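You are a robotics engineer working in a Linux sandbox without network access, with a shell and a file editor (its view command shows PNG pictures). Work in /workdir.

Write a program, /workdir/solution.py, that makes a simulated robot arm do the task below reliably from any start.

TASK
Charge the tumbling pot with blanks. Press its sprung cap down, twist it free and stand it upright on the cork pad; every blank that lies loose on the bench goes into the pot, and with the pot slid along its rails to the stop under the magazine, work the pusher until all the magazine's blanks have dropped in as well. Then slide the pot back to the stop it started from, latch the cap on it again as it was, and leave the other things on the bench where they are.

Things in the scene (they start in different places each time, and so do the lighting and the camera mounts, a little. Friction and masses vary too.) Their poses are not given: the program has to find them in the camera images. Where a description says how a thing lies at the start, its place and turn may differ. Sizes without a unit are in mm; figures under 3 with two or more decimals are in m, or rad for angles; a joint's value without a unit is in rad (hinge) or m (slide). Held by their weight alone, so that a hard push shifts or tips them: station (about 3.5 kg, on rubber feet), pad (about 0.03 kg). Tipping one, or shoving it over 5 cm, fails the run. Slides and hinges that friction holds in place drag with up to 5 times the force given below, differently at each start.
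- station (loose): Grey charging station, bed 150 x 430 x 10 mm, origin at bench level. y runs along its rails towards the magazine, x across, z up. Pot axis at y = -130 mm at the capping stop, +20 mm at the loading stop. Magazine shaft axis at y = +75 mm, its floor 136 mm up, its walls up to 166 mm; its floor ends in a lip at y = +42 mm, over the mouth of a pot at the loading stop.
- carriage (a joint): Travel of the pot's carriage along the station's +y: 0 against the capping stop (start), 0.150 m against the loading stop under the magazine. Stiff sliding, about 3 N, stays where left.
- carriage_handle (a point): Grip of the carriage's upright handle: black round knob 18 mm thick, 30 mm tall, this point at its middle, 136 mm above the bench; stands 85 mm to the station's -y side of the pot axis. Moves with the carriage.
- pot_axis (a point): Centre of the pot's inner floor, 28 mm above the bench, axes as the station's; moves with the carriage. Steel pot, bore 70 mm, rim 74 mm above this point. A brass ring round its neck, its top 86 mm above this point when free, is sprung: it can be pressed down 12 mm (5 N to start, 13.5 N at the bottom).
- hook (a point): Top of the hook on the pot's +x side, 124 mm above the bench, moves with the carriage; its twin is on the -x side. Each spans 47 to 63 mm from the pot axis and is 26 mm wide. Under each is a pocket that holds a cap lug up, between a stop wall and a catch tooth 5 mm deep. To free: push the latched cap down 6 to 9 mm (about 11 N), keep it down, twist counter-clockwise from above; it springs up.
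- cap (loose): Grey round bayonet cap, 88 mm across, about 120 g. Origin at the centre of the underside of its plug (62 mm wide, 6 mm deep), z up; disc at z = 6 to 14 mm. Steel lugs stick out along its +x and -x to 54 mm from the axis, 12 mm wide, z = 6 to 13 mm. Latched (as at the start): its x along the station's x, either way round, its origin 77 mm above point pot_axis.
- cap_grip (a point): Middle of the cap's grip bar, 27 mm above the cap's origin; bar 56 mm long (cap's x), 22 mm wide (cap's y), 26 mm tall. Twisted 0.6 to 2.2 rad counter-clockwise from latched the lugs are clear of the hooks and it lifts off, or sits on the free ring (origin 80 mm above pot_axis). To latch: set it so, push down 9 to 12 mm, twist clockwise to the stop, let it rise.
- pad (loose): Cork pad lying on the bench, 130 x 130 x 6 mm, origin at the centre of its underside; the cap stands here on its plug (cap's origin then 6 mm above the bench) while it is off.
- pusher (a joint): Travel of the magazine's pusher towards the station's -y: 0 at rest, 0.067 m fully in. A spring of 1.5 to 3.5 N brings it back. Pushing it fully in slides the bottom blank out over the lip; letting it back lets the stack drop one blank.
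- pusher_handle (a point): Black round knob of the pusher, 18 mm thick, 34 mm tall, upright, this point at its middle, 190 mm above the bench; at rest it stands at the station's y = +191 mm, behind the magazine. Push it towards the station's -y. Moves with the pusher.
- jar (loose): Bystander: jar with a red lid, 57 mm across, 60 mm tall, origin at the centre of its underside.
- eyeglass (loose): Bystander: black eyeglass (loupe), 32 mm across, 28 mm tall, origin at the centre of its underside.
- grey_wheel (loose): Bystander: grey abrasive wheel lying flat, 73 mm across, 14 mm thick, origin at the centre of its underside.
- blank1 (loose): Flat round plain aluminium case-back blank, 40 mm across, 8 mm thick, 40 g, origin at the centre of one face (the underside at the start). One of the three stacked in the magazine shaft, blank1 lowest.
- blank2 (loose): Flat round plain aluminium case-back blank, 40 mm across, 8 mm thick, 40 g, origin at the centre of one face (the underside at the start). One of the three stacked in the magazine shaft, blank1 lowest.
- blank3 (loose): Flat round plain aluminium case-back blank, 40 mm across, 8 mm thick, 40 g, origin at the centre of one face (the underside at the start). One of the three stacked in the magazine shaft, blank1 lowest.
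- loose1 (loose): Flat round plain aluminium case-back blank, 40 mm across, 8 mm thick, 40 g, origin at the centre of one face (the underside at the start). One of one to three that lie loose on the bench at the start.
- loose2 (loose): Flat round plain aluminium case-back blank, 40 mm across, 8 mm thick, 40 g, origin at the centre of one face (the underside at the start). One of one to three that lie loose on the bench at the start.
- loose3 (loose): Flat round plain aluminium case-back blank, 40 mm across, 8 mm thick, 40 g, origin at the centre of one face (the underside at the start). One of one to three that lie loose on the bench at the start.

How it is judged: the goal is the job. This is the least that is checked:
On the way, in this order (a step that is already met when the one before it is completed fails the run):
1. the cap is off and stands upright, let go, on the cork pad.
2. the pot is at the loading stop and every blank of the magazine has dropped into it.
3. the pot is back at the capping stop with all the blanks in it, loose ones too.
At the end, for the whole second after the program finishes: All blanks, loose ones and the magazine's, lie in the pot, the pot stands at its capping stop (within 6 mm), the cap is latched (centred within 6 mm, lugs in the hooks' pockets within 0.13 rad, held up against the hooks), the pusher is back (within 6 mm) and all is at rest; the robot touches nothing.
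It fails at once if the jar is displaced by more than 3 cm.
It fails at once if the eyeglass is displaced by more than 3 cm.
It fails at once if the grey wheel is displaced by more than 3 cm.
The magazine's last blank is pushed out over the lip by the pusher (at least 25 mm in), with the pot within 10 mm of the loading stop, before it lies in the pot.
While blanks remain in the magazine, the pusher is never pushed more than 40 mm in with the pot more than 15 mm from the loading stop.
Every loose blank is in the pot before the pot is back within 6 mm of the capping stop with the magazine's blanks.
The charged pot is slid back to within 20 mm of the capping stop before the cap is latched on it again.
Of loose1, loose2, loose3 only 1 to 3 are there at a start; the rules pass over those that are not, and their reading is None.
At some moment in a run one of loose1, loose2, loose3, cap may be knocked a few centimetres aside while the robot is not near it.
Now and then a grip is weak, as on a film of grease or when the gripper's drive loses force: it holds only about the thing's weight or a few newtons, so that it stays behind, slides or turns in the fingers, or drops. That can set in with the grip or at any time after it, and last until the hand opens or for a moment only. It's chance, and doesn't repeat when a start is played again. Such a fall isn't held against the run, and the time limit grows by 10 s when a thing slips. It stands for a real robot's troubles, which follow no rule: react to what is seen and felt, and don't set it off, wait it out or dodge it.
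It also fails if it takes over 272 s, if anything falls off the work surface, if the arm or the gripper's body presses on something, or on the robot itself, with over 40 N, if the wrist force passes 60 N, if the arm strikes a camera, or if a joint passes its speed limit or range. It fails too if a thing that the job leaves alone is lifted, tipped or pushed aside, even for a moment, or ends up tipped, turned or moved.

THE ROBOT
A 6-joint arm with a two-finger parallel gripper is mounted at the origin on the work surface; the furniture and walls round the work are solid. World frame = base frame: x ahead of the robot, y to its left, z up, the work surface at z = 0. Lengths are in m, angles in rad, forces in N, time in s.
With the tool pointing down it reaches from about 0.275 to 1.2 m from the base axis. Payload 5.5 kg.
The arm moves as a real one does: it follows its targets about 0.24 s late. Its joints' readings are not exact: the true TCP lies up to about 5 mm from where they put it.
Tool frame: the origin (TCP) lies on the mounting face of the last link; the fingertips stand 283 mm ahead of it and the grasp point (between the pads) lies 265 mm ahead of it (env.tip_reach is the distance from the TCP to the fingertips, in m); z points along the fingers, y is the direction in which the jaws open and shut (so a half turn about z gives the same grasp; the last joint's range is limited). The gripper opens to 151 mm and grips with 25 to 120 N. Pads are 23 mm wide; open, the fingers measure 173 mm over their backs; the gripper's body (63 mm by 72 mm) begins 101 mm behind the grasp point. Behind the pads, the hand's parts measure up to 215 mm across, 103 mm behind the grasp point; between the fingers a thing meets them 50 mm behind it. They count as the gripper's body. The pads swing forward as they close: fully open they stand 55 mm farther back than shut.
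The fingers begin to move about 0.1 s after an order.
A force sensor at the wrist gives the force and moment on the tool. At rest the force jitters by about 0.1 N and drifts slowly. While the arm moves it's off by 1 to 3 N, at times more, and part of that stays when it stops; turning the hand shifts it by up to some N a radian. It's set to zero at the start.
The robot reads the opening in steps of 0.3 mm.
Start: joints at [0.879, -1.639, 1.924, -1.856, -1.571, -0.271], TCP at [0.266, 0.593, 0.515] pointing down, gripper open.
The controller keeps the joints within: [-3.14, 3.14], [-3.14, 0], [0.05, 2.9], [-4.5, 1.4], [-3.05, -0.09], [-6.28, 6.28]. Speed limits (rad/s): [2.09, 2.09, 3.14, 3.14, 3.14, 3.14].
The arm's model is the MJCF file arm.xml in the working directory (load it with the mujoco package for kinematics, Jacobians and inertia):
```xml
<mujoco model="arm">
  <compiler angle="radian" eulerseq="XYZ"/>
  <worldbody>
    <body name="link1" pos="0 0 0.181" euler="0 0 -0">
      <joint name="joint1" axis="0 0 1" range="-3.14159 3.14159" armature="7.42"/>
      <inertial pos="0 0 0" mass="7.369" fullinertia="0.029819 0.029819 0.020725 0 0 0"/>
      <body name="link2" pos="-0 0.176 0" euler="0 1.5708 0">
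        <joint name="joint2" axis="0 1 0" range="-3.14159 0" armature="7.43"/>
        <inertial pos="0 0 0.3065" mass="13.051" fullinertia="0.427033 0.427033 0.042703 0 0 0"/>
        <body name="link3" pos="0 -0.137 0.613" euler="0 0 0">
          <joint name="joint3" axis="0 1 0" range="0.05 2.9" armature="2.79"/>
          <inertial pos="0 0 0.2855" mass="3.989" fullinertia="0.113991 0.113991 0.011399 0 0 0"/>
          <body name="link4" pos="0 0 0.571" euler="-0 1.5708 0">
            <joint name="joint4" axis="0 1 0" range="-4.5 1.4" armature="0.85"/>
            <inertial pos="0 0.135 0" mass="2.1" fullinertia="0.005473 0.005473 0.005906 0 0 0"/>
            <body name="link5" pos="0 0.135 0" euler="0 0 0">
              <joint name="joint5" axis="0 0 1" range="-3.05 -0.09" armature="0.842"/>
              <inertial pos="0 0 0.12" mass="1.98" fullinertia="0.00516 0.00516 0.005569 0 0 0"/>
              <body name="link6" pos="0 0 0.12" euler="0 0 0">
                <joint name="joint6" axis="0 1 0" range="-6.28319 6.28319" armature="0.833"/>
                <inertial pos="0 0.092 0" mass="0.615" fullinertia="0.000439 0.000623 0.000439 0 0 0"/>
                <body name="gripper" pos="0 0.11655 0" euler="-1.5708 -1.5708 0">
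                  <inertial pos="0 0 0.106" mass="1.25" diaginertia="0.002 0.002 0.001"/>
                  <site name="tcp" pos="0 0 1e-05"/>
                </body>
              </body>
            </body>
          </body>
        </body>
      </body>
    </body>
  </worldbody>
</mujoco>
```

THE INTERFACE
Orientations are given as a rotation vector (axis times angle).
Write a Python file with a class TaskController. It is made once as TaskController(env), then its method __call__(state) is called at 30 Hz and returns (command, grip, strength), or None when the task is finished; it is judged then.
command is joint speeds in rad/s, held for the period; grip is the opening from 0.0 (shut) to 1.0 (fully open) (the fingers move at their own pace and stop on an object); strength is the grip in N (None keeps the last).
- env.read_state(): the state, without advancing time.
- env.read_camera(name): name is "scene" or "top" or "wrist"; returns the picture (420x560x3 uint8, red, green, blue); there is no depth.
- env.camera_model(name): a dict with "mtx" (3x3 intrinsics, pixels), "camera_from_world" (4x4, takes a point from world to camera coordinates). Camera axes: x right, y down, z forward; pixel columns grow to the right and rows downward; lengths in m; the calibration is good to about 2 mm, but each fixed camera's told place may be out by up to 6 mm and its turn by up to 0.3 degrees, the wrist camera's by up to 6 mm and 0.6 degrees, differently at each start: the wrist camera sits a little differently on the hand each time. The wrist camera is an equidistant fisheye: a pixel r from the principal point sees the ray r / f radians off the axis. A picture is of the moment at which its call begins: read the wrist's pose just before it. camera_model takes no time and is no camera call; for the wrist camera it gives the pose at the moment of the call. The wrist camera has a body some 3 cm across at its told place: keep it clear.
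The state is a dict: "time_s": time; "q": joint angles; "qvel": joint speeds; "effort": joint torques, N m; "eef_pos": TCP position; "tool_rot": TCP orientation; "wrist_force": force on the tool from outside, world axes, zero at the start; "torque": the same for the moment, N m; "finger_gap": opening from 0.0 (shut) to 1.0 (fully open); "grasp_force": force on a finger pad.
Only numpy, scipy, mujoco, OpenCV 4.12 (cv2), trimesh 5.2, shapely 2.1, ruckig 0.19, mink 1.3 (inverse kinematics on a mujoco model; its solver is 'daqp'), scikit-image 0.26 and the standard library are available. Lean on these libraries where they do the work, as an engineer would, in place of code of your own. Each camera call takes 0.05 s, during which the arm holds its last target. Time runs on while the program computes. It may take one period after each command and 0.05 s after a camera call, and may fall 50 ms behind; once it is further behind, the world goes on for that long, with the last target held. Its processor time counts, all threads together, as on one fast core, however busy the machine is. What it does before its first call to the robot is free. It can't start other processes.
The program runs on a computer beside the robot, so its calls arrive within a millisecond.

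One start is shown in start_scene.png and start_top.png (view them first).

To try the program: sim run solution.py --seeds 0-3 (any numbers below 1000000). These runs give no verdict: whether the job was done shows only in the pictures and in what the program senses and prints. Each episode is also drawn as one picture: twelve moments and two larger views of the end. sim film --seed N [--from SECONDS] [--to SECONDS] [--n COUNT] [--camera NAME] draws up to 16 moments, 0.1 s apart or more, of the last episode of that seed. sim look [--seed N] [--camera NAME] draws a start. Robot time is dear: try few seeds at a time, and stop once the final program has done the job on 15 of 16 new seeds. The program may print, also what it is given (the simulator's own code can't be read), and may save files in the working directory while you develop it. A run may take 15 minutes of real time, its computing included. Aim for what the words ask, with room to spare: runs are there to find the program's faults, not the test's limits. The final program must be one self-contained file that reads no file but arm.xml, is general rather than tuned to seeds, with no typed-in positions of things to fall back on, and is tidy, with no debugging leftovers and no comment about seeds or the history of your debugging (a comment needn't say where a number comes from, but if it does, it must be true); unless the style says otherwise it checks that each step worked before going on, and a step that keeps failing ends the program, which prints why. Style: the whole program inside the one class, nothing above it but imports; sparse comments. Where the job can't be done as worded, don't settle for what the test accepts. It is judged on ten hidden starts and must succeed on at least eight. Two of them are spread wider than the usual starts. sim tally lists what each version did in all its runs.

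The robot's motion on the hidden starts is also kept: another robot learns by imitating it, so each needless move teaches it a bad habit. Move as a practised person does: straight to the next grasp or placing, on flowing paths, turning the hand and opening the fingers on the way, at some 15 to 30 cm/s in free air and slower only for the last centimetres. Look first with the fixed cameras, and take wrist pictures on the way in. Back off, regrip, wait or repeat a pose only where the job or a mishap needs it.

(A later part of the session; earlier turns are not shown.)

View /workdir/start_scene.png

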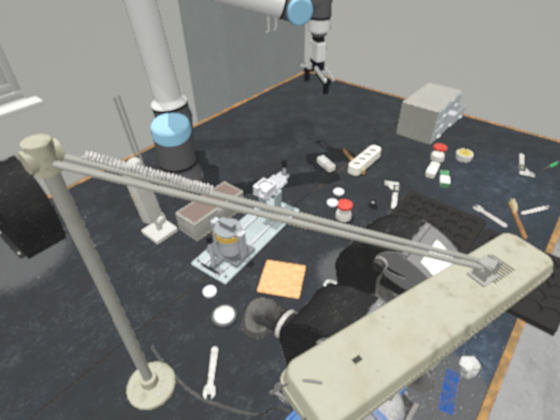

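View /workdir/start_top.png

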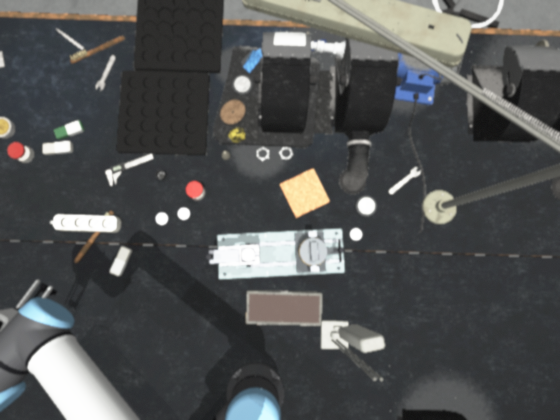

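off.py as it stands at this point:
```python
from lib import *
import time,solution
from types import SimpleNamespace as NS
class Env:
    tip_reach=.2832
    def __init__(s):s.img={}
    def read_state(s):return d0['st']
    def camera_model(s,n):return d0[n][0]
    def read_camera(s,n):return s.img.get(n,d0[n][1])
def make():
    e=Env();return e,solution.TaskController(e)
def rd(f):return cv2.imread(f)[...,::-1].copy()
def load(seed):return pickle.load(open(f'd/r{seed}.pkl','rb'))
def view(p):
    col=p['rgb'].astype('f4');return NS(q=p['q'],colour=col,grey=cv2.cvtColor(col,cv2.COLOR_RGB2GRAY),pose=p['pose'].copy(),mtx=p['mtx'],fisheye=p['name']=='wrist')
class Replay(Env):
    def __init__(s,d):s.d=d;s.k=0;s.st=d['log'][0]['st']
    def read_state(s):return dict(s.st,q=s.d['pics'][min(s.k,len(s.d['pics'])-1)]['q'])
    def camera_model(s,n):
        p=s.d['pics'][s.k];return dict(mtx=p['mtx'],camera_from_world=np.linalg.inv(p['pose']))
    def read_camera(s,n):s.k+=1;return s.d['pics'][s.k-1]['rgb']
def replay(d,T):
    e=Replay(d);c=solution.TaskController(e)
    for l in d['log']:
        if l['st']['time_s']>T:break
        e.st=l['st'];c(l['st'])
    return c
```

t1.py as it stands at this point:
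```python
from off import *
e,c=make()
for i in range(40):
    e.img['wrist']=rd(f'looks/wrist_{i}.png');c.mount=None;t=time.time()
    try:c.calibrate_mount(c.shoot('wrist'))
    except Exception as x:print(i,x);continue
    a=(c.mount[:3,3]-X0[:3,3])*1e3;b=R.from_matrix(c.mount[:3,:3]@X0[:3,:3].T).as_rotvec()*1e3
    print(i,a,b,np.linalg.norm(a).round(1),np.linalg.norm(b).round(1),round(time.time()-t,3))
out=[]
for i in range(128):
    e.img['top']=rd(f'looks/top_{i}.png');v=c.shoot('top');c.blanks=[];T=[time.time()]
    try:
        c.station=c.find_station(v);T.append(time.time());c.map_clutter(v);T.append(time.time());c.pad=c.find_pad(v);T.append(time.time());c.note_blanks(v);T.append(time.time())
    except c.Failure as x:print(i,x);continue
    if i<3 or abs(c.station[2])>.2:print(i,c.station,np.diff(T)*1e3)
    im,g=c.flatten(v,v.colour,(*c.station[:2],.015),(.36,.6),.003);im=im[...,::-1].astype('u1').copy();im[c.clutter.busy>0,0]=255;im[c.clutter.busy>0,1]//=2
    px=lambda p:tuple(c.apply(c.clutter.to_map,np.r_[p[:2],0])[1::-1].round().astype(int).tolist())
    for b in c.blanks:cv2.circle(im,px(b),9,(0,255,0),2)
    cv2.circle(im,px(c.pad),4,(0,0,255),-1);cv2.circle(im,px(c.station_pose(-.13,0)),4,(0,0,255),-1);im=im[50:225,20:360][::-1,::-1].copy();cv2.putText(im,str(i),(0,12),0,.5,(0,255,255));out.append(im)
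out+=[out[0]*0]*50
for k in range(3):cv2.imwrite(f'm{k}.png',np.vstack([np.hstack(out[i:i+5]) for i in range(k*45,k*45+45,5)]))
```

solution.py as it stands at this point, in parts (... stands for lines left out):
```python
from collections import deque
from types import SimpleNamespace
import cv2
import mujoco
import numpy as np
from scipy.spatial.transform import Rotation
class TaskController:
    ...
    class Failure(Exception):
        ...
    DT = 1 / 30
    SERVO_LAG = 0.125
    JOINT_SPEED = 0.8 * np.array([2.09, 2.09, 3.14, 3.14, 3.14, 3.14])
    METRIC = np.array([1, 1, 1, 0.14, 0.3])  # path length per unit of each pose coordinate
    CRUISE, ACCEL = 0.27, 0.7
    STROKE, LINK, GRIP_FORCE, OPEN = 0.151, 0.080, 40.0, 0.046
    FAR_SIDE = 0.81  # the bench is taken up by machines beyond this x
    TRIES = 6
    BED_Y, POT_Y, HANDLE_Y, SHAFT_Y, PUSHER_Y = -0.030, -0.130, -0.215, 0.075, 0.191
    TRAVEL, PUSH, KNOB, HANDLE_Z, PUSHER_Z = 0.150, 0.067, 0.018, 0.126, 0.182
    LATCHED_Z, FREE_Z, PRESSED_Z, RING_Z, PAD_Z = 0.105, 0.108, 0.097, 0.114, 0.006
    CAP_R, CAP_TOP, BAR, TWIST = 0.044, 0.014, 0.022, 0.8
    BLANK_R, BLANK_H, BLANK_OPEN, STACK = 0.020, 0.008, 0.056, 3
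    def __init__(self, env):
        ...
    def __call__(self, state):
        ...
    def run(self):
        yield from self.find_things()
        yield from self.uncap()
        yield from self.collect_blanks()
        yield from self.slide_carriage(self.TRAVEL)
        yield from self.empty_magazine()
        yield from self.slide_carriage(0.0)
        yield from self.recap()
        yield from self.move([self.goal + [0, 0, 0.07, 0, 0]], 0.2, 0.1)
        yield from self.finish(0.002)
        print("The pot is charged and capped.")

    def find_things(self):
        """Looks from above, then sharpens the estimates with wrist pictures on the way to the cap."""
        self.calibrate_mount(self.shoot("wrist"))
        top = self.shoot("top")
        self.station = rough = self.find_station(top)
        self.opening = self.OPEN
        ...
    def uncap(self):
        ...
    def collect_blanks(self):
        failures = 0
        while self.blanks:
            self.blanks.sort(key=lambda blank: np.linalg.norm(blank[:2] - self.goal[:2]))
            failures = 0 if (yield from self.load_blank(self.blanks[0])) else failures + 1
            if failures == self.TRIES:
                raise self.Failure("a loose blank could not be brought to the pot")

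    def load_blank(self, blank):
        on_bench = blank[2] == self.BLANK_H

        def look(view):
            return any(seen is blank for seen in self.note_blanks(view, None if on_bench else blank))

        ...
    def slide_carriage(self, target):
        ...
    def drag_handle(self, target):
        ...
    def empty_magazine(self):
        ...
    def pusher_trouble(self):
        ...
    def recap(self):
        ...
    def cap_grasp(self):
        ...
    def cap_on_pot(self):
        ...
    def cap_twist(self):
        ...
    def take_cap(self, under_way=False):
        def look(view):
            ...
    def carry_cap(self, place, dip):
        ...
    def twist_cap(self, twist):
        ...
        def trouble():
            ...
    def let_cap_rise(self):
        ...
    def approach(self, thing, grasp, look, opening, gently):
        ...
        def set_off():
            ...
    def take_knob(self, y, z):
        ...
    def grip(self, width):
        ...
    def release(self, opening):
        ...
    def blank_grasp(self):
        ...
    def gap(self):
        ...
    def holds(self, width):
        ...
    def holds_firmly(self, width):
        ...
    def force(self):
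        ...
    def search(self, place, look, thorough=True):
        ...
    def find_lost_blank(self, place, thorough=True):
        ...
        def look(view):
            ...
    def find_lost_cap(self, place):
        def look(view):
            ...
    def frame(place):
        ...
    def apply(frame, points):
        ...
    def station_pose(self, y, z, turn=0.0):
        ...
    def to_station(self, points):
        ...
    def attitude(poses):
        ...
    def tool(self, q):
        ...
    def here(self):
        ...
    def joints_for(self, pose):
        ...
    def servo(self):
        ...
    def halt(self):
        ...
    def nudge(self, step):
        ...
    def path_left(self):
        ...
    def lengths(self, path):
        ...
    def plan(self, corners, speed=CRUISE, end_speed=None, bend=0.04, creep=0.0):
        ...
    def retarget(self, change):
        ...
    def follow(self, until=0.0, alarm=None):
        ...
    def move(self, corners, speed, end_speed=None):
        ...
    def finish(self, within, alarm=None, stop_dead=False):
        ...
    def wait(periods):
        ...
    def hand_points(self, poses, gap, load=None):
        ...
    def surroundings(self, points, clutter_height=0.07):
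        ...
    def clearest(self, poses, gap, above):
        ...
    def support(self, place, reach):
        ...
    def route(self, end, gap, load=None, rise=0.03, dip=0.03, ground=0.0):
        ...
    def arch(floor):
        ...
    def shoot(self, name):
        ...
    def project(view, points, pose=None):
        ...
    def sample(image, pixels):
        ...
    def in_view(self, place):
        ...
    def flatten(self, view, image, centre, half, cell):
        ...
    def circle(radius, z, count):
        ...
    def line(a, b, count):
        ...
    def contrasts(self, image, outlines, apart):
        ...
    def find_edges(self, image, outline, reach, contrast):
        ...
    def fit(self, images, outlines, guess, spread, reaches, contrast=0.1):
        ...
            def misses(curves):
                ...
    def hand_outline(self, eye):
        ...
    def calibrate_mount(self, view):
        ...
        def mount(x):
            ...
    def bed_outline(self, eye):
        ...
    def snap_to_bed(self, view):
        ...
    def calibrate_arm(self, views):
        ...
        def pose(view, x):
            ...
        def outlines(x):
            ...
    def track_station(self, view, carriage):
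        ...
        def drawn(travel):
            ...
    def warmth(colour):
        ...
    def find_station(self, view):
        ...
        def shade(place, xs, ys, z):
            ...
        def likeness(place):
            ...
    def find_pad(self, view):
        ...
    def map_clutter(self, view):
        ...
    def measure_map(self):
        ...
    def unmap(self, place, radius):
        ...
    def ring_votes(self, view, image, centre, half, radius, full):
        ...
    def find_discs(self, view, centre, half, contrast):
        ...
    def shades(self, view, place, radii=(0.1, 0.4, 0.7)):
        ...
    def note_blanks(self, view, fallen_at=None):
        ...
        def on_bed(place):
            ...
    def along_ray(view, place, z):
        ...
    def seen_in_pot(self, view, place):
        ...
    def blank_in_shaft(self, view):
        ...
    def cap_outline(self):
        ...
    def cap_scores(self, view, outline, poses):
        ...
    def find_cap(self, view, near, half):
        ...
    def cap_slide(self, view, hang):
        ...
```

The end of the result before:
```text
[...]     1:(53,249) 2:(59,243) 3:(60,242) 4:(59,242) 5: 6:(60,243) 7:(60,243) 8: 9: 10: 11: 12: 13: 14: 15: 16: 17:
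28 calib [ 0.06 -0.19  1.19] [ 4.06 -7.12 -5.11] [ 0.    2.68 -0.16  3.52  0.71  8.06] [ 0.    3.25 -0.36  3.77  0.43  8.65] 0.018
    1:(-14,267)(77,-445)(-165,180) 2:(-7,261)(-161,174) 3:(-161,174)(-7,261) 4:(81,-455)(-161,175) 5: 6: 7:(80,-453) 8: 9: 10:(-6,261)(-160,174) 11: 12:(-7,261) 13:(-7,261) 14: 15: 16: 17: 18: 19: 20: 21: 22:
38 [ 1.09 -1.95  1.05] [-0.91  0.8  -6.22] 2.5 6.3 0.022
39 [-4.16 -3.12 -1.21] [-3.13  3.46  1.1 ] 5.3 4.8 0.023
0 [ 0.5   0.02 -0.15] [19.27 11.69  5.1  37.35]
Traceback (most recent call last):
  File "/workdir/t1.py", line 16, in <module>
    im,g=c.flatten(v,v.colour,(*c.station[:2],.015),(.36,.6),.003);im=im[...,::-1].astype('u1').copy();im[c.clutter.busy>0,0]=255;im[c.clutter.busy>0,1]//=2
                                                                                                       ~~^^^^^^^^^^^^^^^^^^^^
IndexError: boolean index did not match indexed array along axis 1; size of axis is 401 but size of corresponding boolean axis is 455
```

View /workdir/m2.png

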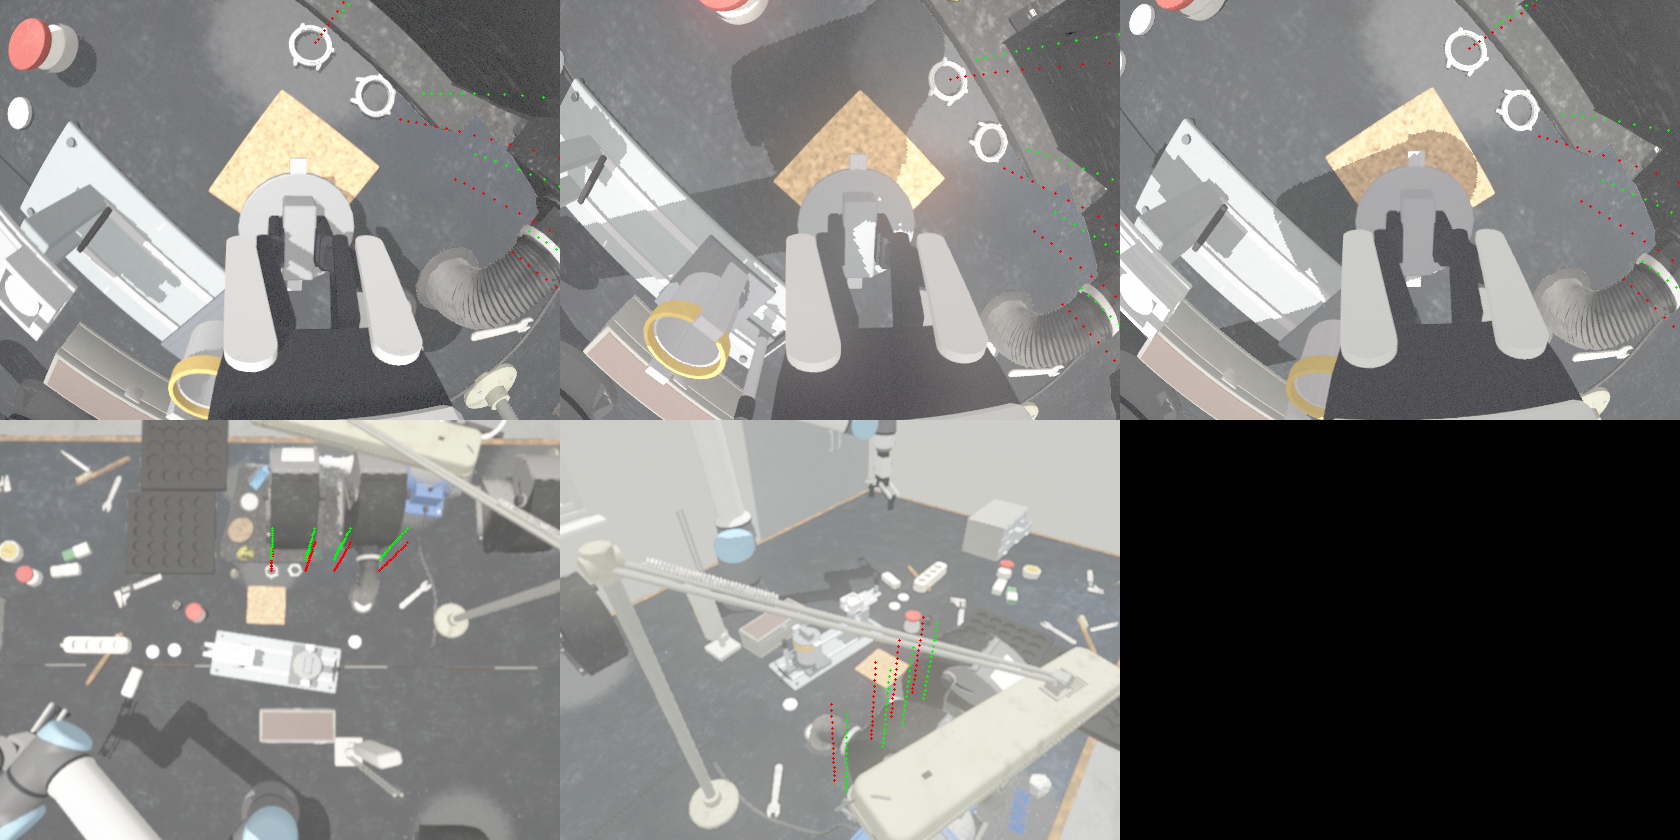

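```bash
cd /workdir; sed -i 's/(.36,.6),.003)/(.36,.68),.003)/; s/im\[50:225,20:360\]/im[30:225,20:435]/; s/np.hstack(out\[i:i+5\]) for i in range(k\*45,k\*45+45,5)/np.hstack(out[i:i+4]) for i in range(k*44,k*44+44,4)/' t1.py
cat > t7.py <<'E'
from off import *
import sys
e,c=make();ims=[]
for s in sys.argv[1:]:
    d=load(s);W=[p for p in d['pics'] if p['by']=='find_things'];c.mount=d['mount'];c.bias=np.zeros(6);c.carriage=0;c.pad=d['pad']
    top=view(W[1]);c.station=c.find_station(top);V=[view(p) for p in W[2:]]
    for v in V:v.pose=c.tool(v.q)@c.mount
    c.calibrate_arm(V);S=c.station.copy();pot=c.station_pose(-.13,0)[:3];o=[]
    for p in d['pics']:
        if p['by']=='load_blank':
            v=view(p);v.pose=c.tool(v.q+c.bias)@c.mount;c.station=S.copy()
            if np.linalg.norm(v.pose[:2,3]-pot[:2])>.11:continue
            c.track_station(v,0);o.append(np.r_[(c.station_pose(-.13,0)[:2]-pot[:2])*1e3,(c.station[2]-S[2])*1e3,c.carriage*1e3])
    c.station=S;print(s,c.bias[1:]*1e3,'tips z err',(c.tool(W[-1]['q']+c.bias)-c.tool(W[-1]['q']))[:3,3]*1e3,*o)
    if s=='2':
        for v in V:
            im=cv2.resize(v.colour[...,::-1].astype('u1'),None,fx=2,fy=2,interpolation=2)
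            for u in c.project(v,c.apply(c.frame(S),np.vstack([c.bed_outline(c.to_station(v.pose[:3,3]))[0],c.circle(.044,.119,40)[0]+[0,-.13,0]]))):cv2.circle(im,tuple((u*2+.5).round().astype(int).tolist()),1,(0,0,255),-1)
            ims.append(im[:760,300:])
if ims:cv2.imwrite('m.png',np.vstack([np.hstack(ims[:2]),np.hstack([ims[2],ims[2]*0])]))
E
python t7.py 2 3 4 5 14 28;python t1.py | tail -n +44
```

View /workdir/m.png

View /workdir/m2.png

```text
2 [1.38 0.98 1.52 1.83 6.28] tips z err [ 0.19  0.15 -1.42] [-0.3   1.4   1.58 -0.54] [-0.3   1.35  1.47 -0.33]
3 [2.67 0.03 1.83 1.35 9.22] tips z err [ 0.72 -0.16 -1.33] [ 0.24  0.66 -0.67 -0.35] [ 0.25  0.79 -0.68 -0.43] [ 0.28  0.83 -0.45 -0.51]
4 [ 3.48 -0.51  1.73  0.92  9.2 ] tips z err [ 1.08 -0.32 -1.23] [ 0.09  0.72 -0.46 -0.29] [ 0.1   0.75 -0.39 -0.33] [ 0.12  0.75 -0.34 -0.36]
5 [ 2.86 -1.86  3.53  0.71  8.24] tips z err [ 0.95 -0.03 -0.31] [-0.05  0.81 -1.31 -0.3 ] [-0.05  0.92 -1.44 -0.39]
14 [ 4.26 -2.23  3.98  0.64  8.85] tips z err [ 1.43 -0.14 -0.59] [ 0.47  0.9   1.04 -0.17]
28 [ 2.68 -0.16  3.52  0.71  8.06] tips z err [ 0.57  0.07 -1.48] [-0.05  0.44 -0.05 -0.46] [-0.03  0.62  0.16 -0.55] [-0.05  0.3   1.49 -0.15]
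122 the station is not to be seen
```

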